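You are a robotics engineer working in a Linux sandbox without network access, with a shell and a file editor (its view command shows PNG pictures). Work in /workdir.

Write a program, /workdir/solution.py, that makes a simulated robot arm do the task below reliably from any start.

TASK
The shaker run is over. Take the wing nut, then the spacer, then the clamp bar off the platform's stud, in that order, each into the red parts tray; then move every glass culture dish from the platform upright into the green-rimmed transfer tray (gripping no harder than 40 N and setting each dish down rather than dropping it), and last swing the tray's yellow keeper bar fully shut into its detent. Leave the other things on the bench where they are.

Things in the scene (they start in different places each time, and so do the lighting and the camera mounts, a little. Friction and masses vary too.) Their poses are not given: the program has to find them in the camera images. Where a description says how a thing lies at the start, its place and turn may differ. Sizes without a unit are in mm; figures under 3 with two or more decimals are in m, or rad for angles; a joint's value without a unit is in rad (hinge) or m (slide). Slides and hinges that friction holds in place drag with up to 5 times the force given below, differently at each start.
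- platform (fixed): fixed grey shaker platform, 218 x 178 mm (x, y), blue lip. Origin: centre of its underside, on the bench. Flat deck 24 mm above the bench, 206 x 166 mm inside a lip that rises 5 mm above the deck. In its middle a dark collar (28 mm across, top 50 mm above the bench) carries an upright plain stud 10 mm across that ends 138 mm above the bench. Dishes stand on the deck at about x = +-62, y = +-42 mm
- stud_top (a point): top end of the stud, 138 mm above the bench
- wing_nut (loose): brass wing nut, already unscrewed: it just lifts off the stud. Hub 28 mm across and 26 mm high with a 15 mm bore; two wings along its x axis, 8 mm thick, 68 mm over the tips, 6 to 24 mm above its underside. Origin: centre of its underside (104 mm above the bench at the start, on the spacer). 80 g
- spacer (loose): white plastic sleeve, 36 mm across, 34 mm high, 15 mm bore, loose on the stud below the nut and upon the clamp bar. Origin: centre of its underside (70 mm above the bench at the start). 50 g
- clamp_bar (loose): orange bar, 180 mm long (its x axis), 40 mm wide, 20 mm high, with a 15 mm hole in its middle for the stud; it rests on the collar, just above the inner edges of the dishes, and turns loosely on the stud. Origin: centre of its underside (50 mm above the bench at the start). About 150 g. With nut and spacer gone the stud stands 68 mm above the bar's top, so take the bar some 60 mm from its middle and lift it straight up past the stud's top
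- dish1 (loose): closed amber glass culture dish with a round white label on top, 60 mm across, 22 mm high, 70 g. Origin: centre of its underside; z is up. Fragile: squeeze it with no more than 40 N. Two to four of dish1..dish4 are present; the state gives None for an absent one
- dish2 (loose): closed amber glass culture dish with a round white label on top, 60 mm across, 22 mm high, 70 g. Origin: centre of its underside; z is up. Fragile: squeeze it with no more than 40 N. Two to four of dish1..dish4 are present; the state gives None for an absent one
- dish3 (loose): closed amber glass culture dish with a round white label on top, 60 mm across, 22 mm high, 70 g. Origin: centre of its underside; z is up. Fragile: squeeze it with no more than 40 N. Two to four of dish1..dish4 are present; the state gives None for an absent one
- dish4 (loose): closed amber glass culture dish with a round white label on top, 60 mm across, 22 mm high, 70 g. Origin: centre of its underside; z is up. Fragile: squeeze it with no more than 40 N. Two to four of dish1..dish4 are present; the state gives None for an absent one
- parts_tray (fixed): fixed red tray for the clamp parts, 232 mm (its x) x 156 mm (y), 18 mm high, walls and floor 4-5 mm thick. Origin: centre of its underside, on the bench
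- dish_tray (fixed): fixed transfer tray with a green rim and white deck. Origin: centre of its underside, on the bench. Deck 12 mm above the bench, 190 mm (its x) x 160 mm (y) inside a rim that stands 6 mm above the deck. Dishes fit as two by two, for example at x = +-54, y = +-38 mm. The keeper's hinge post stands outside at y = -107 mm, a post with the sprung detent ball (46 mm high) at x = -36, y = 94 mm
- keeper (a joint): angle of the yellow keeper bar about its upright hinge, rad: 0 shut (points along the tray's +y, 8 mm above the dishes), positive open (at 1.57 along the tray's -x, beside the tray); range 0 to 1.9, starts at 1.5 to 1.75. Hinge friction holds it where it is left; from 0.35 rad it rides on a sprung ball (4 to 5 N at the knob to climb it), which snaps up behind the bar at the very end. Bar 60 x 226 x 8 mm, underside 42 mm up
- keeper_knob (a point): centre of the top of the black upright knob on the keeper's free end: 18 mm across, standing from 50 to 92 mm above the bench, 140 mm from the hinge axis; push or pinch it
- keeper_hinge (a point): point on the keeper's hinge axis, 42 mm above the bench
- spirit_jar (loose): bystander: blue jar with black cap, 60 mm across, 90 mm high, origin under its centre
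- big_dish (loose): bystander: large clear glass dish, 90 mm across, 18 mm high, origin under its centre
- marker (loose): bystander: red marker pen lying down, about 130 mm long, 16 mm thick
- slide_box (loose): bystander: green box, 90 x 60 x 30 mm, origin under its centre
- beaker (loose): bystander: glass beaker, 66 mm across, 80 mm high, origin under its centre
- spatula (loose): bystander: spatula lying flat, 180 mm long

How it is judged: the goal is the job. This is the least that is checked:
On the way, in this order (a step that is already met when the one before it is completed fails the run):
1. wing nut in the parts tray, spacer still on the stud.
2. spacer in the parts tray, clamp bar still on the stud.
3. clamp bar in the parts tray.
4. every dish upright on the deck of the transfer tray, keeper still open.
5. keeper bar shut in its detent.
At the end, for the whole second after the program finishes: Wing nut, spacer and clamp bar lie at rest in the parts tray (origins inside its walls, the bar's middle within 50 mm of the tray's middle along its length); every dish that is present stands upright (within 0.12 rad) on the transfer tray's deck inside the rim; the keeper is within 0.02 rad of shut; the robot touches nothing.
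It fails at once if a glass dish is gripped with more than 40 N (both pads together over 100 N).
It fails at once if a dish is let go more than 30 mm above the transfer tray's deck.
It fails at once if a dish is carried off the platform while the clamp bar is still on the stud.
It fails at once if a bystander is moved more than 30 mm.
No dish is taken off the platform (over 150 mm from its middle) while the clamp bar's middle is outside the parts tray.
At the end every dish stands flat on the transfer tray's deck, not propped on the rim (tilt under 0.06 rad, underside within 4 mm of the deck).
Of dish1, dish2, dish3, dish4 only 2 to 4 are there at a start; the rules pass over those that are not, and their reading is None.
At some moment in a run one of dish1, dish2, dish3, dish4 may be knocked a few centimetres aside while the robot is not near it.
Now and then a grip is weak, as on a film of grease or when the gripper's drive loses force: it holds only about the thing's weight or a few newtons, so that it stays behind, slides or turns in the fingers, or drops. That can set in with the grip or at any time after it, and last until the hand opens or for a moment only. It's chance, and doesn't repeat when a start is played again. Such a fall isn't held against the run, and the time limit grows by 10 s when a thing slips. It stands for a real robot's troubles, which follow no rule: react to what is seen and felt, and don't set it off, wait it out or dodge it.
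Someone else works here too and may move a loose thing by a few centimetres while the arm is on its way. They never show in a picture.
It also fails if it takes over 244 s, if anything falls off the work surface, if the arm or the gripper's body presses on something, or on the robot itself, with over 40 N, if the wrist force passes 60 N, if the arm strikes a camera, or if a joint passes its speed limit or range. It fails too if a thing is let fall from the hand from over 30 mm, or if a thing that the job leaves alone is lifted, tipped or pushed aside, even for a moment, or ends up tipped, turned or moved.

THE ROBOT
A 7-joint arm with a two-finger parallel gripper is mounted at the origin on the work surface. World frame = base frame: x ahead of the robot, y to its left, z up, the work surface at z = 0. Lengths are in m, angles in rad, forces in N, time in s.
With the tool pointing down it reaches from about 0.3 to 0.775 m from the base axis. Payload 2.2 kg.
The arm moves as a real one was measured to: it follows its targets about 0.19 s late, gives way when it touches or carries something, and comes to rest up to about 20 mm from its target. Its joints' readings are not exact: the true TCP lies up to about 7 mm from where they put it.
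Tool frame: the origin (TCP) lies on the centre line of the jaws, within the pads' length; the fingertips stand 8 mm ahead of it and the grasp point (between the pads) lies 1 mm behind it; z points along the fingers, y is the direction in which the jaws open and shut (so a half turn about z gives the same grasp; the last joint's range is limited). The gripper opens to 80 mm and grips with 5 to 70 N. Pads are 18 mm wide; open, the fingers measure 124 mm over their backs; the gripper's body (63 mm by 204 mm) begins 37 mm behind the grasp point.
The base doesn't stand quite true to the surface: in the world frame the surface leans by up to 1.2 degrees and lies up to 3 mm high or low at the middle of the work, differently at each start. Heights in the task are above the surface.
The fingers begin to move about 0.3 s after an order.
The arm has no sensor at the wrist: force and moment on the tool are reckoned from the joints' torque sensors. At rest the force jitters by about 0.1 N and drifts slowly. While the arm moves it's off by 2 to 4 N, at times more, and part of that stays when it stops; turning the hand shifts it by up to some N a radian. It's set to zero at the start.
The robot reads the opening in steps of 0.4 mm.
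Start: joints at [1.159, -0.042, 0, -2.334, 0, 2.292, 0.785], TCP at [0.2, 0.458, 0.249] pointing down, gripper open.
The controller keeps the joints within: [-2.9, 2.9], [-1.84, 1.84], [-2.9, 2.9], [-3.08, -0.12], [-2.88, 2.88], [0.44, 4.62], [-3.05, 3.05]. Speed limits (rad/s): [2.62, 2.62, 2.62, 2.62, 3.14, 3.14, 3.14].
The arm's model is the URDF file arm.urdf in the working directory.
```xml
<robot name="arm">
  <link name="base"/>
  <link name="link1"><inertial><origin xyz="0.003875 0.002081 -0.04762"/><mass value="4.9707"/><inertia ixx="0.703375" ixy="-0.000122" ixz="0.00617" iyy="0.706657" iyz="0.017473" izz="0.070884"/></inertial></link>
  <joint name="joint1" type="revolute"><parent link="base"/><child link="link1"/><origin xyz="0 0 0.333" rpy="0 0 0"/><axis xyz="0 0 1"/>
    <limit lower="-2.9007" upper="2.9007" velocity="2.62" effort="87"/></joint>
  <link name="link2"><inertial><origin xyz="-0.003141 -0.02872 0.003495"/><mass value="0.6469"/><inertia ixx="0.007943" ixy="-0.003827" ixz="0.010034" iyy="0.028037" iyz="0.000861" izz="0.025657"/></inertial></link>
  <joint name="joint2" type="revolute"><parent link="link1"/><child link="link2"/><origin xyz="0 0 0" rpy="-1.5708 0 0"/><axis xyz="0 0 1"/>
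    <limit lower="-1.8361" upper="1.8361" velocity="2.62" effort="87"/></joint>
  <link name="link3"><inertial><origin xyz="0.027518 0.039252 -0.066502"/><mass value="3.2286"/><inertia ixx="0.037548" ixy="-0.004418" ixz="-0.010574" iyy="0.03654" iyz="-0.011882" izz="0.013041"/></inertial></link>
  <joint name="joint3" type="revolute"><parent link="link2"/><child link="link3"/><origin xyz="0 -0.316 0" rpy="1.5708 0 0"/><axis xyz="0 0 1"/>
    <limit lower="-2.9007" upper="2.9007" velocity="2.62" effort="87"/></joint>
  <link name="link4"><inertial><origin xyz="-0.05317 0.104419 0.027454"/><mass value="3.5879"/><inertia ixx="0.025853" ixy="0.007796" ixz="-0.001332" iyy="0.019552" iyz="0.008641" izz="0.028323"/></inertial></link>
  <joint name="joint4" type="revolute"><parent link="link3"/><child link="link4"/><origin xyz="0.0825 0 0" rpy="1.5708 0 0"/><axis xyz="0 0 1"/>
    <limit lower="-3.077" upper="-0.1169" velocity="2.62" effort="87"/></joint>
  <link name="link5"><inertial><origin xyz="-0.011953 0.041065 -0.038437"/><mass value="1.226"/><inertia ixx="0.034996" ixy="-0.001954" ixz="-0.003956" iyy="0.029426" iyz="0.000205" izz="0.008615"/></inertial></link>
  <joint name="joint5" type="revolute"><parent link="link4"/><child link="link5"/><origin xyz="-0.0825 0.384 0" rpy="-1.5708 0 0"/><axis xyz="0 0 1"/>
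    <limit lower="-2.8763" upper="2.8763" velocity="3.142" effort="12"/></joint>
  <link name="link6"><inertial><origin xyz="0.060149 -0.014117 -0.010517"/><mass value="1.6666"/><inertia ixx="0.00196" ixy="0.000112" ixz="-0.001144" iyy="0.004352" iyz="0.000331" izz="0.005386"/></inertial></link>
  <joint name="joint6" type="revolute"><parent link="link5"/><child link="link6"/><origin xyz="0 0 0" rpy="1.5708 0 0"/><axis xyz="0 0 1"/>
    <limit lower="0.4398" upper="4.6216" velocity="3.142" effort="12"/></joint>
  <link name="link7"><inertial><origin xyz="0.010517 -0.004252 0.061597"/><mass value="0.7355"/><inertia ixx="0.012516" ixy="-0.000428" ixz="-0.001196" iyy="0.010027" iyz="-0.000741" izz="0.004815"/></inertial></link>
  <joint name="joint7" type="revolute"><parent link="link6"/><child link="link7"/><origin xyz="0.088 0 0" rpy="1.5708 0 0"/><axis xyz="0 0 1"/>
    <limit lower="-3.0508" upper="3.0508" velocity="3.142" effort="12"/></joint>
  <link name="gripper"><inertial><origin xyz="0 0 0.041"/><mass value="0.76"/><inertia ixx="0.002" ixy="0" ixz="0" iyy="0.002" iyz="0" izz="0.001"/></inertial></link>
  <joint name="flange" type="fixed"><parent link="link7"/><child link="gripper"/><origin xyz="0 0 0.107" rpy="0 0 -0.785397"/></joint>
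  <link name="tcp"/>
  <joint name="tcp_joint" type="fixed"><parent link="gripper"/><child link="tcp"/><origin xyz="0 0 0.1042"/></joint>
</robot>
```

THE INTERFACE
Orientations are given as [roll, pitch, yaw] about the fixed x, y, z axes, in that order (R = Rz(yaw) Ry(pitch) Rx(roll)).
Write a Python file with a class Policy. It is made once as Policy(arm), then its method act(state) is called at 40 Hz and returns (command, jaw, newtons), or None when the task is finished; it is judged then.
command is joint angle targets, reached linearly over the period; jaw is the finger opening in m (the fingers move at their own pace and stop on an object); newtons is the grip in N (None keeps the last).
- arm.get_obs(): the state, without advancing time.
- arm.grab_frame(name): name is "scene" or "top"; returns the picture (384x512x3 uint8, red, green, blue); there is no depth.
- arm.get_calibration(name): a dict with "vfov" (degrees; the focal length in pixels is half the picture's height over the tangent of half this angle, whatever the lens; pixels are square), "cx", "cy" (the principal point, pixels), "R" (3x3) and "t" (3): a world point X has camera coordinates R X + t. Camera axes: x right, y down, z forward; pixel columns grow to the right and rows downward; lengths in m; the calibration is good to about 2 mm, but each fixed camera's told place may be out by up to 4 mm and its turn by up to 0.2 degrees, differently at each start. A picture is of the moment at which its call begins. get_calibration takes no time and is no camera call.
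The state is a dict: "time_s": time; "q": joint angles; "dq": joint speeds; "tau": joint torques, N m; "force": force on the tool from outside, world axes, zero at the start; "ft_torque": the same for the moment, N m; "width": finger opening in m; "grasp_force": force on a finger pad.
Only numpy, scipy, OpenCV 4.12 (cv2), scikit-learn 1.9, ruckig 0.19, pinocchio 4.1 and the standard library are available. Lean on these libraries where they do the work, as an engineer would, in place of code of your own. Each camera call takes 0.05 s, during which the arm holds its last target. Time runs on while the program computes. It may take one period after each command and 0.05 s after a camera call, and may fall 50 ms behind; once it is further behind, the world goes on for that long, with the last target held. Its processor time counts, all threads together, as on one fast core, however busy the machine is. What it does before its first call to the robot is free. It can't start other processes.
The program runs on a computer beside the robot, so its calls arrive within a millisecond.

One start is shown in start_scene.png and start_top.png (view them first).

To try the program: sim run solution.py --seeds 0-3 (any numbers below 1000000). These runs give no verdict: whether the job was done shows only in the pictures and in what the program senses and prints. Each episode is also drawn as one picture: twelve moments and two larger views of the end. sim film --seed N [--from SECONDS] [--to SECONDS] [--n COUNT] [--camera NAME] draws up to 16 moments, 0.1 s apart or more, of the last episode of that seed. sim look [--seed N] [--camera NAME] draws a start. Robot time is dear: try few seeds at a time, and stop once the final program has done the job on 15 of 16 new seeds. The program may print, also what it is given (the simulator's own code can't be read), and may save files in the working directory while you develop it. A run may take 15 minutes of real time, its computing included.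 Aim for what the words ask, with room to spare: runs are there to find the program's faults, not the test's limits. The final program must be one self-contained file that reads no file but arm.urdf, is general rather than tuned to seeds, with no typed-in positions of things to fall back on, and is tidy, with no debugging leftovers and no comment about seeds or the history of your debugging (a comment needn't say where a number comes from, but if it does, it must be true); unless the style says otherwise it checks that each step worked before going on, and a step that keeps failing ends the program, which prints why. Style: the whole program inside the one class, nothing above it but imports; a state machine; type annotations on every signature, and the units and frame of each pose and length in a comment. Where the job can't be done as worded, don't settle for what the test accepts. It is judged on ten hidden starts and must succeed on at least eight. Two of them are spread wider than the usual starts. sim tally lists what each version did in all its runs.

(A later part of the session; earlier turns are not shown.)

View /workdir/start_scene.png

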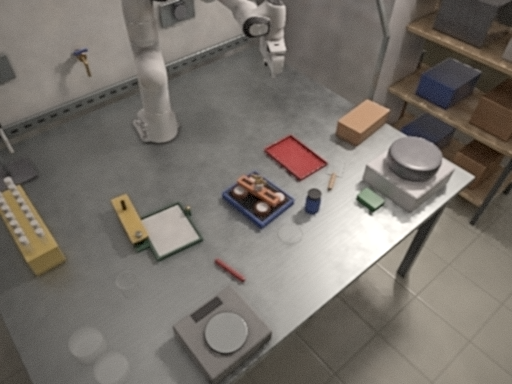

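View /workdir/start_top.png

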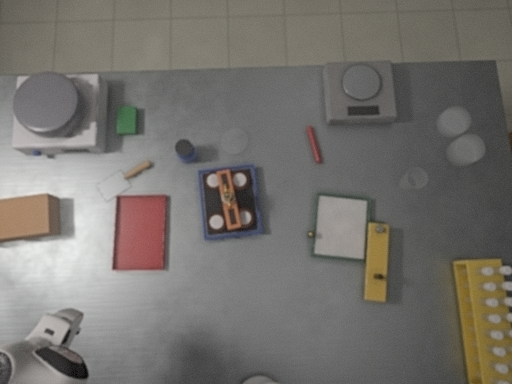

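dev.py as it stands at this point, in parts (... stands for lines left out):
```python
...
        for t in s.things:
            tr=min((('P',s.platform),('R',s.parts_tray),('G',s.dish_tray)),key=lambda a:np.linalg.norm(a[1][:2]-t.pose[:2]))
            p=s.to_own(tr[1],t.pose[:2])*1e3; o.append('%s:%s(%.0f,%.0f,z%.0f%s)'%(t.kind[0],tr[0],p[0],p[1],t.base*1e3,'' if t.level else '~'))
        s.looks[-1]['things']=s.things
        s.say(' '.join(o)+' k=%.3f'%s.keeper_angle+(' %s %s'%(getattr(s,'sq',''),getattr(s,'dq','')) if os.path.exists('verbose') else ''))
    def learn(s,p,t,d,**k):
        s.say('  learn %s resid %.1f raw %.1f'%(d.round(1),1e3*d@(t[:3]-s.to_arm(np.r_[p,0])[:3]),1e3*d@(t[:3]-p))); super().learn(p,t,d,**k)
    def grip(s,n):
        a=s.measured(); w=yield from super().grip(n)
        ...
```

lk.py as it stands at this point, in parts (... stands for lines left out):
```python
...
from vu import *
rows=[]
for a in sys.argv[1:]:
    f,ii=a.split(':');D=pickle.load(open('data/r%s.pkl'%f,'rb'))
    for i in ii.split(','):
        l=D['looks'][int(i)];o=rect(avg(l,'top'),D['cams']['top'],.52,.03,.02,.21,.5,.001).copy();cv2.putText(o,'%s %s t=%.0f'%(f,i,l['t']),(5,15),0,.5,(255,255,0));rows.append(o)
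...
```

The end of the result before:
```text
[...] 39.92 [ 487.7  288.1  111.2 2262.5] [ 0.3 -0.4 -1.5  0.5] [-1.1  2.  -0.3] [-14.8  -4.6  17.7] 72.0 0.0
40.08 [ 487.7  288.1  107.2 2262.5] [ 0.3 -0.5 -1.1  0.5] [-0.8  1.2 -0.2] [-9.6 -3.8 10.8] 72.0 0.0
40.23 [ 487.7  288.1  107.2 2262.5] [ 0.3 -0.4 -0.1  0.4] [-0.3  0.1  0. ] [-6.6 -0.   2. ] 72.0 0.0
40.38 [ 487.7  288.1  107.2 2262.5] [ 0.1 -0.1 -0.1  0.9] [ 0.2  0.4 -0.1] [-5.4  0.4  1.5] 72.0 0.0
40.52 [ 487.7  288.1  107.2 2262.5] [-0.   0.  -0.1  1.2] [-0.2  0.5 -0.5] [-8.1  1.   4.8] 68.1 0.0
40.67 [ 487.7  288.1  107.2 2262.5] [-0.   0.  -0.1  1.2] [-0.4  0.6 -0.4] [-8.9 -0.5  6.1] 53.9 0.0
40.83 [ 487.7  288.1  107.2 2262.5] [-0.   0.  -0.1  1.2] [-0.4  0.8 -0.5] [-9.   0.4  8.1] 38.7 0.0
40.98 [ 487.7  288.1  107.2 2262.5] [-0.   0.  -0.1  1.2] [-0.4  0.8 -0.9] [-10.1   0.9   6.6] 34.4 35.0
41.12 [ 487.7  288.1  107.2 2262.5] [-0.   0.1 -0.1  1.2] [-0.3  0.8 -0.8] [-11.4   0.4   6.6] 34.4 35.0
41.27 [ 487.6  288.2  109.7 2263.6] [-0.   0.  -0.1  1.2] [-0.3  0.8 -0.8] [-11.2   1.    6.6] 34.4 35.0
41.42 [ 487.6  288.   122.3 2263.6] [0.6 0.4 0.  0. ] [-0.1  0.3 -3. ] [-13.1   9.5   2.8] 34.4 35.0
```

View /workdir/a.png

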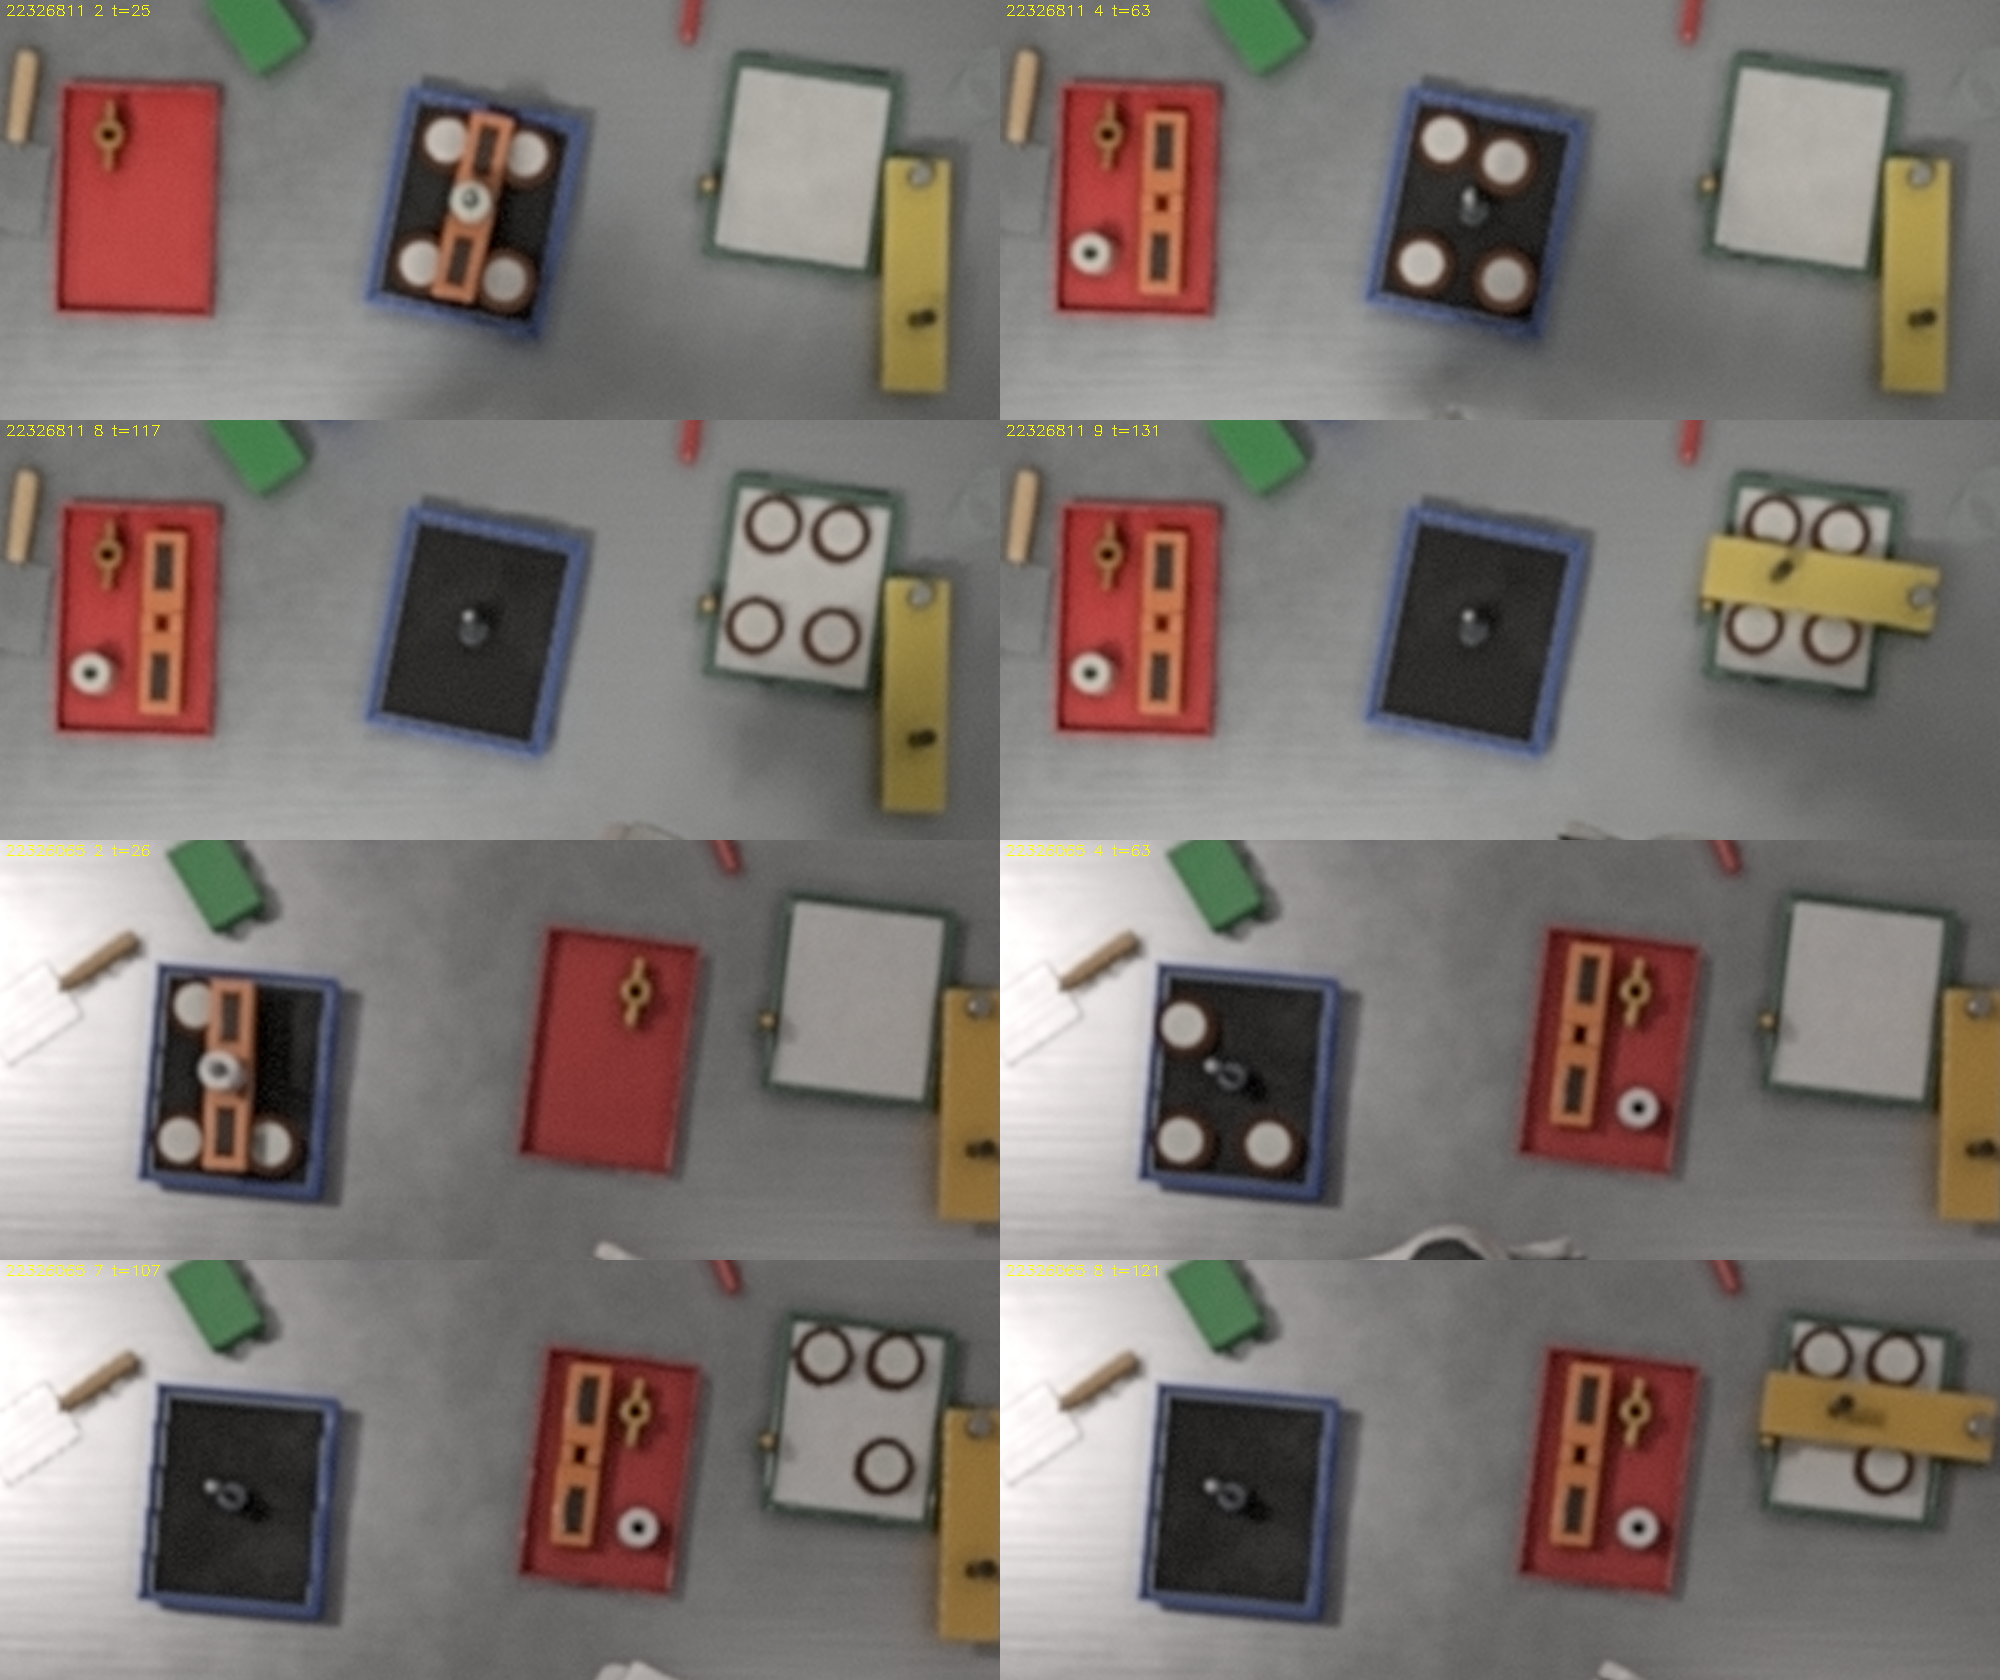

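```bash
cd /workdir; cat > ed.py <<'E'
class Ed:
    def __init__(s,f): s.f=f; s.s=open(f).read()
    def R(s,a,b):
        assert s.s.count(a)==1,(a,s.s.count(a)); s.s=s.s.replace(a,b)
    def D(s,name,new):
        "replace a method"
        import re
        i=s.s.index('    def %s('%name); m=re.search(r'\n(    def |    @|    # ----)',s.s[i+10:]); j=i+10+m.start()+1 if m else len(s.s)
        s.s=s.s[:i]+(new.strip('\n')+('\n\n' if m else '\n') if new else '')+s.s[j:]
    def save(s): open(s.f,'w').write(s.s)
E
python - <<'E'
from ed import Ed
e=Ed('solution.py');R,D=e.R,e.D
R("    TIME_LIMIT = 244.0\n","")
R("from typing import Any, Generator","from typing import Any, Generator, Iterable, Iterator")
R("np.diag([0.005, 0.006, 0.006] * 2","np.diag([0.006, 0.01, 0.01] * 2")
R('''        self.jaw, self.newtons = self.OPEN, 20.0

''','''        self.order = np.zeros(7)  # the last joint targets, rad
        self.jaw, self.newtons = self.OPEN, 20.0

''')
R('''        self.held: Record | None = None  # kind, width, along (its middle from the grasp), rise
''','''        # The load: kind; width, along (its middle, from the grasp point along the pads) and
        # rise (grasp point above its underside), m; refusals (set-downs that were blocked).
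        self.held: Record | None = None
        self.put_down: tuple[str, np.ndarray] | None = None  # kind and (x, y, z), arm frame
        self.unseen = 0  # looks in a row at which something was missing
        self.doubted = False  # whether the last approach was broken off for a new look
''')
R('''        self.trail.append(self.state["q"].copy())
''','''        self.order = self.state["q"].copy()
        self.trail.append(self.order)
''')
R('''        self.first_view = self.view
        self.find_fixtures()
        self.find_things()
''','''        self.first_view = self.view
        self.find_fixtures()
        self.find_keeper()
''')
D('look','''
    def look(self) -> Steps:
        """Stand clear, see where everything is and choose the next job."""
        yield from self.stand_clear()
        self.take_pictures()
        self.find_things()
        self.learn_from_placing()
        if self.held:
            return "deliver"

        for index, kind in enumerate(self.PARTS):
            if not self.all_of(kind):
                raise self.missing(f"the {kind} is not to be seen")
            if not self.is_home(self.all_of(kind)[0]):
                return self.begin(kind, "fetch", self.all_of(kind)[0])
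            self.stage = max(self.stage, index + 1)
            if not self.stud_measured:
                return self.begin("measuring the stud", "measure_stud")

        dishes = self.all_of("dish")
        waiting = [dish for dish in dishes if not self.is_home(dish)]
        self.dish_count = max(self.dish_count, len(dishes))
        if waiting and self.keeper_angle < self.KEEPER_OPEN:
            return self.begin("opening the keeper", "swing")
        if waiting:
            number = len(dishes) - len(waiting) + 1
            return self.begin(f"dish {number}", "fetch", self.choose_dish(waiting))
        if len(dishes) < self.dish_count and self.keeper_angle > self.KEEPER_OPEN:
            raise self.missing(f"only {len(dishes)} of {self.dish_count} dishes are to be seen")
        if self.keeper_angle > 0.012 or not self.keeper_felt_shut:
            return self.begin("shutting the keeper", "swing")
        return "done"

    def missing(self, why: str) -> RuntimeError:
        self.job = "searching"
        self.unseen += 1
        return RuntimeError(why)
''')
R('''        self.job, self.target = job, target
''','''        self.job, self.target, self.unseen = job, target, 0
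''')
R("        self.dish_count = 0\n","        self.dish_count = 2  # the most dishes seen at once; there are at least two\n")
R("        self.keeper_angle = 0.0\n","        self.keeper_angle = 0.0\n        self.keeper_felt_shut = False\n")
R('''np.array([0.0, -0.107]), 0.14, 0.096
''','''np.array([0.0, -0.107]), 0.14, 0.096
    KEEPER_OPEN = 1.35  # rad; below this it is in the way of the dishes
''')
R('''        self.stage = 1
        return self.begin("spacer", "fetch", self.seated("spacer", 0.0))''','''        return self.begin("spacer", "fetch", self.all_of("spacer")[0])''')
D('fetch','''
    def fetch(self) -> Steps:
        """Grip the target and, if it is on the stud, lift it off."""
        thing, kind = self.target, self.KINDS[self.target.kind]
        if not 0.26 < np.linalg.norm(thing.pose[:2]) < 0.79:
            raise RuntimeError("it lies out of reach")
        if not thing.level:
            yield from self.feel_top(thing)
        hand, opening, _ = self.plan_grasp(thing)
        unmeasured = thing.on_stud and not self.stud_measured
        if unmeasured:  # the jaws centre themselves one way only, so retries vary the other
            along = (0.0, 0.008, -0.008)[self.tries[self.job] % 3]
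            hand[:2] = self.from_own(hand[[0, 1, 3]], (along, 0))
        self.jaw = opening
        yield from self.travel(hand)
        self.doubted = not (thing.on_stud or self.doubted) and self.has_moved(thing)
        if self.doubted:
            raise RuntimeError("it has moved since the last picture")
        yield from self.lower(hand, slack=0.005 if thing.on_stud else 0.008)

        # Away from the stud a dish could be between the fingers, so the grip stays gentle.
        newtons = kind.grip if thing.on_stud else min(kind.grip, 35.0)
        width = yield from self.grip(newtons)
        if self.state["grasp_force"] < 0.7 * newtons and width > 0.01:
            self.say(f"{self.job}: the grip is weak, gripping again")
            yield from self.release(opening)
            width = yield from self.grip(newtons)
        any_way_up = thing.kind != "dish" and not thing.on_stud
        if not (abs(width - kind.width) < kind.leeway or (any_way_up and width > 0.015)):
            yield from self.release(opening)
            raise RuntimeError(f"gripped {width * 1000:.0f} mm instead of {kind.width * 1000:.0f}")
        if unmeasured:
            self.learn(hand[:3], self.measured(), self.jaw_axis(), noise=0.003)
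            self.pinch_yaw = self.reference[3] + np.pi / 2

        grasped = self.to_bench(self.measured())
        self.held = Record(kind=thing.kind, width=width, rise=grasped[2] - thing.base, refusals=0,
                           along=self.to_own(np.r_[hand[:2], grasped[3]], thing.pose[:2])[0])
        self.things = [other for other in self.things if other is not thing]
        if thing.on_stud:
            yield from self.rise(self.STUD_TOP + 0.014 + self.held.rise, speed=0.09)
        return "deliver"
''')
R("width=0.027, grasp","width=0.027, leeway=0.004, grasp")
R("width=0.036, grasp","width=0.035, leeway=0.004, grasp")
R("width=0.040, grasp","width=0.040, leeway=0.003, grasp")
R("width=0.060, grasp","width=0.060, leeway=0.002, grasp")
R('''shape, height, gripped width, grasp height above the underside and
    # underside's height on the stud, m; grip, N.''','''shape, height, gripped width and its leeway, grasp height above the underside
    # and the underside's height on the stud, m; grip, N.''')
D('deliver','''
    def deliver(self) -> Steps:
        """Carry the load to its tray and let go once it stands on the floor."""
        load = self.held
        hand, _ = self.plan_place(load)
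        yield from self.travel(hand)
        goal = self.nearest_turn(self.to_arm(hand))
        # A bar that has sagged in the fingers lands end first and is then pressed level.
        force = 14.0 if load.kind == "bar" else 6.0
        if not (yield from self.move(goal + [0, 0, 0.03, 0], speed=0.15, force=force + 5)):
            yield from self.move(goal - [0, 0, 0.004, 0], speed=0.035, force=force)
        here = self.measured()
        gap = here[2] - goal[2]
        if gap > (0.016 if load.kind == "dish" else 0.026):
            load.refusals += 1
            raise RuntimeError(f"met something {gap * 1000:.0f} mm above the floor")
        if load.kind in ("spacer", "dish"):
            self.put_down = load.kind, np.r_[self.from_own(here[[0, 1, 3]], (load.along, 0)), here[2]]
        self.held = None
        yield from self.release(min(load.width + self.LET_GO, self.OPEN))
        return "look"
''')
R("load.width + 0.014, load)","load.width + self.LET_GO, load)")
R('''fingertips below it, body above it; widest opening.
    TIP, PALM, OPEN = 0.009, 0.037, 0.08''','''fingertips below it, body above it.
    TIP, PALM = 0.009, 0.037
    # Widest opening, and how much wider than a thing the fingers open to let it go, m.
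    OPEN, LET_GO = 0.08, 0.014''')
D('swing','''
    def swing(self) -> Steps:
        """Pinch the knob and lead it round the hinge, against the stop or wide open."""
        start, shutting = self.keeper_angle, self.job == "shutting the keeper"
        end = -0.1 if shutting else 1.65
        middle = self.to_arm(self.knob_hand((start + end) / 2))
        flip = np.r_[0, 0, 0, np.pi * np.round((self.neutral_yaw(middle) - middle[3]) / np.pi)]
        self.jaw = 0.06
        yield from self.travel(self.knob_hand(start) + flip, keep_yaw=True)
        yield from self.lower(self.knob_hand(start))
        width = yield from self.grip(40.0)
        if abs(width - 0.018) > 0.005:
            yield from self.release(0.06)
            raise RuntimeError(f"pinched {width * 1000:.0f} mm, which is not the knob")

        yield from self.move(self.to_arm(self.knob_hand(start) + flip))
        bias = self.bias.copy()
        yield from self.follow(self.arc(start, end, flip), force=25.0)
        lag = np.linalg.norm((self.measured() - self.reference)[:2])
        self.keeper_felt_shut = shutting and (lag > 0.003 or self.reference_was_stopped)
        self.bias = bias
        self.rebase(self.measured())
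        yield from self.hold(0.2, soft=True)
        yield from self.release(0.05)
        return "look"

    def arc(self, start: float, end: float, flip: np.ndarray) -> Iterator[np.ndarray]:
        """Hands (arm frame) that lead the knob between two keeper angles, slowly at the end.
        Their distance from the hinge yields to the one that the knob forces on the hand."""
        near = end + np.clip(start - end, -0.3, 0.3)
        angles = np.r_[self.profile([start], [near], [0.6], [2.0]),
                       self.profile([near], [end], [0.25], [2.0]), np.full((20, 1), end)]
        hinge, reach = self.keeper_pose(0.0, 0.0)[:2], self.KNOB_ARM
        for angle in angles[:, 0]:
            reach += 0.08 * (np.linalg.norm(self.to_bench(self.measured())[:2] - hinge) - reach)
            yield self.to_arm(np.insert(self.keeper_pose(angle, reach), 2, self.KNOB_HEIGHT) + flip)
''')
# the picture alone decides whether the keeper is shut
R('''        lag = np.linalg.norm((self.measured() - self.reference)[:2])
        self.keeper_felt_shut = shutting and (lag > 0.003 or self.reference_was_stopped)
''','')
R("        self.keeper_felt_shut = False\n","")
R("self.keeper_angle > 0.012 or not self.keeper_felt_shut","self.keeper_angle > 0.012")
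R('''        start, shutting = self.keeper_angle, self.job == "shutting the keeper"
        end = -0.1 if shutting else 1.65''','''        start, end = self.keeper_angle, -0.1 if self.job == "shutting the keeper" else 1.65''')
R("self.KNOB_ARM), 2, 0.074)","self.KNOB_ARM), 2, self.KNOB_HEIGHT)")
R("    KEEPER_OPEN =","    KNOB_HEIGHT = 0.074  # m above the bench, where the knob is pinched\n    KEEPER_OPEN =")
R('''        if self.tries[self.job] > 1 and way[best] < 0.02:
            best = np.argmax(np.minimum(way, 0.35) + room)  # try another view
''','''        if self.unseen:  # the arm itself may hide what is missing
            best = np.argmax(way)
''')
R("(0.115, 0.14, self.TRAVEL, self.TRAVEL + 0.015)","(0.12, 0.14, self.TRAVEL, self.TRAVEL + 0.015)")
D('rise','''
    def rise(self, height: float, speed: float = 0.2) -> Steps:
        """Go straight up to `height` (bench frame); a load that catches is put back."""
        start, here = self.reference.copy(), self.to_bench(self.reference)
        if here[2] > height - 0.002:
            return
        if (yield from self.move(self.to_arm(np.r_[here[:2], height, here[3]]), speed=speed)):
            if self.held:
                yield from self.move(start, speed=0.05, force=25.0)
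                self.held = None
                yield from self.release(min(self.state["width"] + self.LET_GO, self.OPEN))
            raise RuntimeError("caught on something while lifting")
''')
R('''        return (yield from self.follow(path, force))''','''        way = goal - self.reference
        return (yield from self.follow(path, force, down=-way[2] > 3 * np.linalg.norm(way[:2])))''')
D('follow','''
    def follow(self, path: Iterable[np.ndarray], force: float, down: bool = False) -> Steps:
        """Follow hands in the arm frame; True if `force` stopped it first.

        The force reading wanders, so it is compared with its value at the start. On the way
        `down` the upward force counts; in any direction 25 N stops the arm.
        """
        zero, bias = self.state["force"].copy(), self.bias.copy()
        for hand in path:
            self.reference = np.array(hand)
            yield self.command()
            if self.held and self.state["width"] < 0.45 * self.held.width:
                self.held = None
                yield from self.brake()
                self.jaw = self.OPEN
                raise RuntimeError("it slipped out of the fingers")
            change = self.state["force"] - zero
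            if np.linalg.norm(change) > 25.0 or (down and change[2] > force):
                self.bias = bias
                self.rebase(self.measured())
                yield from self.hold(0.1, soft=True)
                return True
        return False
''')
R("yield from self.follow(self.arc(start, end, flip), force=25.0)","yield from self.follow(self.arc(start, end, flip))")
R("path: Iterable[np.ndarray], force: float, down: bool = False)","path: Iterable[np.ndarray], down_force: float = np.inf)")
R('''True if `force` stopped it first.

        The force reading wanders, so it is compared with its value at the start. On the way
        `down` the upward force counts; in any direction 25 N stops the arm.''','''True if a touch stopped it first.

        A touch is `down_force` pressed downwards, or 25 N in any direction. The force reading
        wanders, so it is compared with its value at the start.''')
R("(down and change[2] > force)","change[2] > down_force")
R('''        way = goal - self.reference
        return (yield from self.follow(path, force, down=-way[2] > 3 * np.linalg.norm(way[:2])))''','''        return (yield from self.follow(path, force))''')
R('''force: float = 25.0) -> Steps:
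        """Move straight to a hand in the arm frame; True if `force` stopped it first."""''','''force: float = np.inf) -> Steps:
        """Move straight to a hand in the arm frame; True if a touch stopped it (see `follow`)."""''')
R("speed=0.05, force=25.0)","speed=0.05)")
D('settle','''
    def settle(self) -> Steps:
        """Wait, briefly, until the arm and the empty fingers have caught up with their orders."""
        for _ in range(45):
            yield self.command()
            error = np.linalg.norm((self.measured() - self.reference)[:3])
            fingers = self.held or abs(self.state["width"] - self.jaw) < 0.002
            if fingers and error < 0.0012 and np.abs(self.state["dq"]).max() < 0.04:
                return
''')
R('''        if soft:
            return q + self.bias, self.jaw, self.newtons
''','''        if soft:
            return self.limited(q + self.bias)
''')
R('''        order = q + self.bias + 0.6 * error + np.linalg.solve(stiffness, torque)
        limits = self.model.lowerPositionLimit + 0.03, self.model.upperPositionLimit - 0.03
        return np.clip(order, *limits), self.jaw, self.newtons
''','''        return self.limited(q + self.bias + 0.6 * error + np.linalg.solve(stiffness, torque))

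    def limited(self, order: np.ndarray) -> tuple[np.ndarray, float, float]:
        """Keep joint targets within the joints' range and well below their speed limits."""
        step = 0.75 * self.PERIOD * self.model.velocityLimit
        self.order = np.clip(np.clip(order, self.order - step, self.order + step),
                             self.model.lowerPositionLimit + 0.03, self.model.upperPositionLimit - 0.03)
        return self.order, self.jaw, self.newtons
''')
R('''    def keeper_pose(''','''    def learn_from_placing(self) -> None:
        """Compare where the last round thing was put down with where it is seen, unless the
        two are so far apart that it must have slipped or been moved."""
        if self.put_down is None:
            return
        (kind, touched), self.put_down = self.put_down, None
        for thing in self.all_of(kind):
            seen = np.r_[thing.pose[:2], thing.base + self.KINDS[kind].grasp]
            terms = self.skew_terms(seen)[:2]
            miss = (touched - seen)[:2] - terms @ self.skew
            spread = terms @ self.skew_cov @ terms.T + 0.002 ** 2 * np.eye(2)
            if miss @ np.linalg.solve(spread, miss) < 10 and np.linalg.norm(miss) < 0.014:
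                for axis in np.eye(3)[:2]:
                    self.learn(seen, touched, axis, noise=0.002)

    def keeper_pose(''')
D('is_home','''
    def is_home(self, thing: Record) -> bool:
        """Whether a thing lies flat and well inside the tray that it belongs in."""
        if thing.kind == "dish":
            tray, floor, points, limits = self.dish_tray, self.TRAY_DECK, (0, 0), (0.062, 0.047)
        elif thing.kind == "bar":
            corners = [(x, y) for x in (-0.09, 0.09) for y in (-0.02, 0.02)]
            tray, floor, points, limits = self.parts_tray, self.PARTS_FLOOR, corners, (0.114, 0.076)
        else:
            tray, floor, points, limits = self.parts_tray, self.PARTS_FLOOR, (0, 0), (0.1, 0.062)
        inside = np.all(np.abs(self.to_own(tray, self.from_own(thing.pose, points))) < limits)
        return bool(inside and thing.level and thing.base < floor + 0.008)
''')
R('along=0.0, rise=self.KINDS["dish"].grasp)','along=0.0, rise=self.KINDS["dish"].grasp, refusals=0)')
R("def relief(self, without: Record | None = None, loose: bool = True)","def relief(self, without: Record | None = None)")
R("of the fixtures and, if `loose`, of the things, on GRID.","of the fixtures and things, on GRID.")
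R("self.things if loose else ()","self.things")
R('''        if load.kind == "dish":
            tray, floor, span = self.dish_tray, self.TRAY_DECK, (0.057, 0.042)
            turns = np.pi / 2 + np.array([0, -0.4, 0.4, -0.8, 0.8, np.pi / 2])
''','''        if load.kind == "dish":
            tray, floor, span = self.dish_tray, self.TRAY_DECK, (0.057, 0.042)
            turns = np.pi / 2 + np.array([0, -0.4, 0.4, -0.8, 0.8, np.pi / 2])
            if load.refusals >= 2:  # it must sit badly in the fingers: back, for a new grip
                tray, floor = self.platform, self.PLATFORM_DECK
''')
R('''        stray = np.linalg.norm(np.c_[x, y][:, None] - slots, axis=2).min(axis=1)
''','''        stray = (np.linalg.norm(np.c_[x, y][:, None] - slots, axis=2) + 0.004 * (slots[:, 1] < 0)).min(axis=1)
''')
R('''        self.qualities = (platform_quality, parts_quality, keeper_quality, deck_quality)
''','')
R('''        self.view["dark"] =''','''        self.view["change"] = sum(np.abs(self.view[name] - (self.first_view or self.view)[name])
                                  for name in ("light", "yellow"))
        self.view["dark"] =''')
D('seated','')
D('lying','''
    def lying(self, kind: str, pose: np.ndarray) -> Record:
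        """A thing off the stud, fitted at height SIGHT, put on what is beneath it."""
        shape, height = self.KINDS[kind].shape, self.KINDS[kind].height
        small = kind in ("nut", "spacer")
        relief = np.minimum(self.relief(), 0.07)
        beneath = np.zeros(1)
        for _ in range(2):
            placed = np.r_[self.along_ray(pose[:2], self.SIGHT, np.median(beneath) + height), pose[2]]
            under = self.distance(shape, self.to_own(placed, self.GRID)) < -0.003
            beneath = relief[under] if under.any() else beneath
        low, high = np.percentile(beneath, [3, 97])
        level = small or high - low < 0.007
        base = float(np.median(beneath) if level else high)
        return Record(kind=kind, pose=np.r_[self.along_ray(pose[:2], self.SIGHT, base + height), pose[2]],
                      base=base, level=level, on_stud=False)
''')
R("    # Grid of all maps","    SIGHT = 0.035  # m above the bench; the plane in which things off the stud are sought\n    # Grid of all maps")
D('find_things','''
    def find_things(self) -> None:
        """Find every loose thing, and then what each one rests on."""
        self.find_keeper()
        self.find_jar()
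        known, self.things = self.things, []
        # Only where the picture has changed since the start can a thing have come to lie.
        changed = ndimage.uniform_filter(self.sample(self.view["change"], self.GRID, self.SIGHT), 11)
        on_platform = self.within(self.platform, (0.109, 0.089, 0))
        allowed = ((changed > 0.07) | on_platform) & ~self.hidden_by_arm()

        found, free = {}, allowed.copy()
        for index, kind in reversed(list(enumerate(self.PARTS))):
            if self.held and self.held.kind == kind:
                continue
            part = self.find_on_stud(kind, sure=index > self.stage) if index >= self.stage else None
            pose = part.pose if part else self.find_part(kind, free)
            if pose is None and index < self.stage:  # it is home, but something covers it
                pose = next((thing.pose for thing in known if thing.kind == kind), None)
            if part:
                self.things.append(part)
            elif pose is not None:
                found[kind] = pose
                half_x, half_y, radius = self.KINDS[kind].shape[0]
                free &= ~self.within(pose, (half_x + 0.006, half_y + 0.006, radius))

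        spacers = [found.get("spacer"), self.platform if self.stage <= 1 else None]
        for pose in spacers:
            if pose is not None:
                allowed &= ~self.within(pose, (0.03,) * 3)
        if self.keeper_angle < self.KEEPER_OPEN:  # the keeper covers the dishes in the tray
            allowed &= ~self.within(self.dish_tray, (0.085, 0.07, 0))
        for pose in self.find_dishes(allowed):
            self.things.append(self.lying("dish", pose))
        for kind in self.PARTS:
            if kind in found:
                self.things.append(self.lying(kind, found[kind]))

    def within(self, pose: np.ndarray, box: tuple) -> np.ndarray:
        """The cells of GRID inside a box at `pose`."""
        return self.distance([box], self.to_own(pose, self.GRID)) < 0

    def hidden_by_arm(self) -> np.ndarray:
        """The cells of GRID that the arm roughly covers in the top view."""
        hand = self.measured()
        balls = [(hand[:3] + side * self.jaw_axis() + [0, 0, 0.07], 0.035) for side in (-0.07, 0, 0.07)]
        joints = [self.data.oMi[index].translation.copy() for index in (2, 4, 5, 7)]
        for a, b in zip(joints, joints[1:]):
            balls += [(point, 0.055) for point in np.linspace(a, b, 4)]
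        hidden = np.zeros(self.GRID.shape[:2], np.uint8)
        for point, radius in balls:
            centre, edge = (self.along_ray(point[:2] + [d, 0], point[2], self.SIGHT) for d in (0, radius))
            row, column = np.round((centre - self.GRID[0, 0]) / self.CELL).astype(int).tolist()
            cv2.circle(hidden, (column, row), int((edge[0] - centre[0]) / self.CELL), 1, -1)
        return hidden > 0
''')
D('find_dishes','''
    def find_dishes(self, allowed: np.ndarray) -> list[np.ndarray]:
        """Poses at height SIGHT of the white labels in their dark rings, the clearest last."""
        label = (self.view["light"], [(0.0225,) * 3], self.SIGHT, (0.006, 0.006))
        fits = sorted((self.fit(*label, pose) for pose in self.search(*label, 1, 6, allowed)),
                      key=lambda fit: -fit[1])
        self.dq = [round(f[1], 2) for f in fits]
        poses: list[np.ndarray] = []
        for pose, quality in fits:
            if quality > 0.24 and all(np.linalg.norm(pose[:2] - p[:2]) > 0.02 for p in poses):
                poses.append(pose)
        return poses[:4][::-1]
''')
D('find_part','''
    def find_on_stud(self, name: str, sure: bool) -> Record | None:
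        """A part in its place on the stud, if it is seen there or is `sure` to be there."""
        kind = self.KINDS[name]
        colour, least = {"nut": ("brass", 0.22), "spacer": ("white", 0.2), "bar": ("orange", 0.07)}[name]
        outline = (self.view[colour], kind.shape, kind.seat + kind.height - 0.003, (0.01, 0.008))
        yaws = [0.0] if name == "spacer" else np.arange(40) * np.pi / 40
        rough = max((np.r_[self.platform[:2], yaw] for yaw in yaws),
                    key=lambda pose: self.fit(*outline, pose, refine=False)[1])
        pose, quality = self.fit(*outline, rough)
        self.sq = getattr(self, 'sq', {}); self.sq[name] = round(quality, 2)
        if sure or (quality > least and np.linalg.norm(pose[:2] - self.platform[:2]) < 0.01):
            return Record(kind=name, pose=np.r_[self.platform[:2], pose[2]], base=kind.seat,
                          level=True, on_stud=True)
        return None

    def find_part(self, name: str, allowed: np.ndarray) -> np.ndarray | None:
        """Pose at height SIGHT of a part off the stud: in the parts tray or, if not, anywhere."""
        shape, bands = self.KINDS[name].shape, (0.01, 0.008)
        tray = self.within(self.parts_tray, (0.116, 0.078, 0))
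        bench = ~(tray | self.within(self.platform, (0.13, 0.11, 0)))
        # Each attempt: colour map, shape, where, least quality. The bar may lie on its side,
        # and on a glaring bench the spacer shows only as a change.
        attempts = {
            "nut": [("yellow", shape, tray, 0.07), ("yellow", shape, ~tray, 0.07)],
            "spacer": [("white", shape, tray, 0.25), ("white", shape, ~tray, 0.12),
                       ("change", shape, bench, 0.05)],
            "bar": [("orange", shape, True, 0.1), ("orange", [(0.09, 0.011, 0)], True, 0.1),
                    ("orange", shape, True, 0.04)],
        }[name]
        for colour, outline, where, least in attempts:
            model = (self.view[colour], outline, self.SIGHT, bands)
            turns = {"nut": 12, "spacer": 1, "bar": 24}[name]
            poses = self.search(*model, turns, 6 if name == "spacer" else 2, allowed & where)
            if name == "spacer":
                poses = [pose for pose in poses if not self.is_label(pose)]
            pose, quality = self.best_fit(*model, poses)
            self.sq[name + "_t"] = round(quality, 2)
            if quality > least:
                return pose
        return None

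    def is_label(self, pose: np.ndarray) -> bool:
        """Whether a white patch has the size of a dish's label rather than of the spacer."""
        label, spacer = (self.fit(self.view["light"], [(radius,) * 3], self.SIGHT, (0.004, 0.004), pose)[1]
                         for radius in (0.0225, 0.018))
        return label > max(spacer, 0.05)
''')
R("        self.mv = (match[24, 24], match.max())\n","")
e.save()
e=Ed('dev.py')
e.R("        s.looks[-1]['things']=s.things\n","        s.looks[-1]['things']=s.things; s.looks[-1]['ref']=s.reference.copy()\n")
e.R("s.say('  learn %s resid","s.say('  learn %s resid")
e.save()
E
cat > off2.py <<'E'
import sys,time
from off import *
def replay(f,only=None,show=True):
    D=pickle.load(open('data/r%s.pkl'%f,'rb'));P=Policy(None);P.cameras=D['cams'];P.sq={}
    for i,l in enumerate(D['looks']):
        if i and only and i not in only: continue
        P.arm=Arm(l);P.state=dict(q=l['q'],time_s=l['t']);P.reference=P.measured();P.stage=l['stage'];P.held=l['held'];P.take_pictures()
        if i==0: P.first_view=P.view;P.find_fixtures();continue
        t0=time.time();P.sq={};P.find_things();o=[]
        for t in P.things:
            tr=min((('P',P.platform),('R',P.parts_tray),('G',P.dish_tray)),key=lambda a:np.linalg.norm(a[1][:2]-t.pose[:2]))
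            p=P.to_own(tr[1],t.pose[:2])*1e3; o.append('%s:%s(%.0f,%.0f,z%.0f%s)%s'%(t.kind[0],tr[0],p[0],p[1],t.base*1e3,'' if t.level else '~','H'*P.is_home(t)))
        if show: print(f,i,P.stage,' '.join(o),'k=%.3f'%P.keeper_angle,getattr(P,'sq',''),getattr(P,'dq',''),'%.2f'%(time.time()-t0))
    return P
if __name__=='__main__':
    for a in sys.argv[1:]:
        f,*ii=a.split(':'); replay(f,[int(x) for x in ii[0].split(',')] if ii else None)
E
OMP_NUM_THREADS=1 python off2.py 22326811:1,2,3,4,5,8,9 22326065:1,2,3,4,5,7,8
```

```text
22326811 1 0 b:P(0,0,z50) s:P(0,0,z70) n:P(0,0,z104) d:P(-57,42,z70~) d:P(63,-36,z70~) d:P(-56,-36,z70~) d:P(60,44,z24) k=1.701 {'bar': 0.22, 'spacer': 0.09, 'nut': 0.49} [0.63, 0.38, 0.36, 0.26, 0.0, -0.04] 0.25
22326811 2 0 b:P(0,0,z50) s:P(0,0,z70) d:P(-57,43,z70~) d:P(63,-36,z70~) d:P(-56,-36,z70~) d:P(59,45,z24) n:R(60,22,z4)H k=1.703 {'bar': 0.19, 'spacer': 0.49, 'nut': 0.1, 'nut_t': 0.26} [0.45, 0.4, 0.35, 0.26, 0.02, -0.06] 0.39
22326811 3 1 b:P(0,0,z50) d:P(63,-36,z70~) d:P(59,45,z24) d:P(-63,-43,z24) n:R(60,22,z4)H s:R(-58,35,z4)H k=1.703 {'bar': 0.32, 'spacer': -0.01, 'spacer_t': 0.55, 'nut_t': 0.25} [0.47, 0.43, 0.33, 0.19, 0.04, -0.01] 0.47
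22326811 4 2 d:P(59,43,z24) d:P(-54,21,z24) d:P(60,-40,z24) d:P(-64,-42,z24) n:R(60,23,z4)H s:R(-58,35,z4)H b:R(-4,-31,z4)H k=1.703 {'bar': -0.01, 'bar_t': 0.4, 'spacer_t': 0.55, 'nut_t': 0.24} [0.7, 0.69, 0.61, 0.52, 0.08, 0.02] 0.70
22326811 5 3 d:P(-54,21,z24) d:P(-64,-42,z24) d:P(60,-40,z24) n:R(60,23,z4)H s:R(-58,35,z4)H b:R(-4,-31,z4)H k=1.702 {'bar_t': 0.38, 'spacer_t': 0.55, 'nut_t': 0.23} [0.71, 0.69, 0.64, 0.08, 0.03, -0.04] 0.65
22326811 8 3 d:G(55,41,z12)H d:G(-48,45,z12)H d:G(55,-26,z12)H n:R(60,23,z4)H s:R(-58,35,z4)H b:R(-4,-31,z4)H k=1.701 {'bar_t': 0.37, 'spacer_t': 0.55, 'nut_t': 0.24} [0.44, 0.39, 0.39, 0.08, 0.03, -0.02] 0.62
22326811 9 3 n:R(60,23,z4)H s:R(-58,35,z4)H b:R(-4,-31,z4)H k=-0.004 {'bar_t': 0.37, 'spacer_t': 0.55, 'nut_t': 0.24} [0.08, 0.07, 0.06, 0.04, 0.02, -0.01] 0.56
22326065 1 0 b:P(0,0,z50) s:P(0,0,z70) n:P(0,0,z104) d:P(62,53,z70~) d:P(-63,-29,z70~) d:P(62,-47,z24) k=1.668 {'bar': 0.18, 'spacer': 0.17, 'nut': 0.44} [0.5, 0.32, 0.28, 0.07, 0.04, 0.02] 0.23
22326065 2 0 b:P(0,0,z50) s:P(0,0,z70) d:P(62,53,z70~) d:P(-63,-29,z70~) d:P(62,-47,z24) n:R(-58,18,z4)H k=1.668 {'bar': 0.14, 'spacer': 0.42, 'nut': 0.01, 'nut_t': 0.26} [0.5, 0.32, 0.27, 0.08, 0.04, 0.04] 0.37
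22326065 3 1 b:P(0,0,z50) d:P(62,53,z70~) d:P(62,-47,z24) d:P(-50,-53,z24) n:R(-58,18,z4)H s:R(57,36,z4)H k=1.668 {'bar': 0.24, 'spacer': -0.07, 'spacer_t': 0.65, 'nut_t': 0.26} [0.56, 0.5, 0.27, 0.12, 0.08, 0.07] 0.48
22326065 4 2 d:P(62,-45,z24) d:P(-50,-52,z24) d:P(60,40,z24) n:R(-58,18,z4)H s:R(57,36,z4)H b:R(-9,-31,z4)H k=1.667 {'bar': -0.0, 'bar_t': 0.23, 'spacer_t': 0.65, 'nut_t': 0.25} [0.74, 0.73, 0.72, 0.13, 0.08, 0.06] 0.69
22326065 5 3 d:G(-46,-26,z12)H d:P(62,-45,z24) d:P(60,40,z24) n:R(-58,18,z4)H s:R(57,36,z4)H b:R(-9,-31,z4)H k=1.668 {'bar_t': 0.24, 'spacer_t': 0.66, 'nut_t': 0.26} [0.75, 0.73, 0.45, 0.1, 0.08, 0.06] 0.67
22326065 7 3 d:G(-46,-26,z12)H d:G(56,46,z12)H d:G(60,-25,z12)H n:R(-59,18,z4)H s:R(56,35,z4)H b:R(-9,-31,z4)H k=1.668 {'bar_t': 0.24, 'spacer_t': 0.68, 'nut_t': 0.26} [0.48, 0.48, 0.46, 0.11, 0.07, 0.05] 0.63
22326065 8 3 n:R(-58,18,z4)H s:R(56,36,z4)H b:R(-9,-31,z4)H k=-0.007 {'bar_t': 0.26, 'spacer_t': 0.67, 'nut_t': 0.25} [0.12, 0.08, 0.07, 0.06, 0.05, 0.04] 0.53
```

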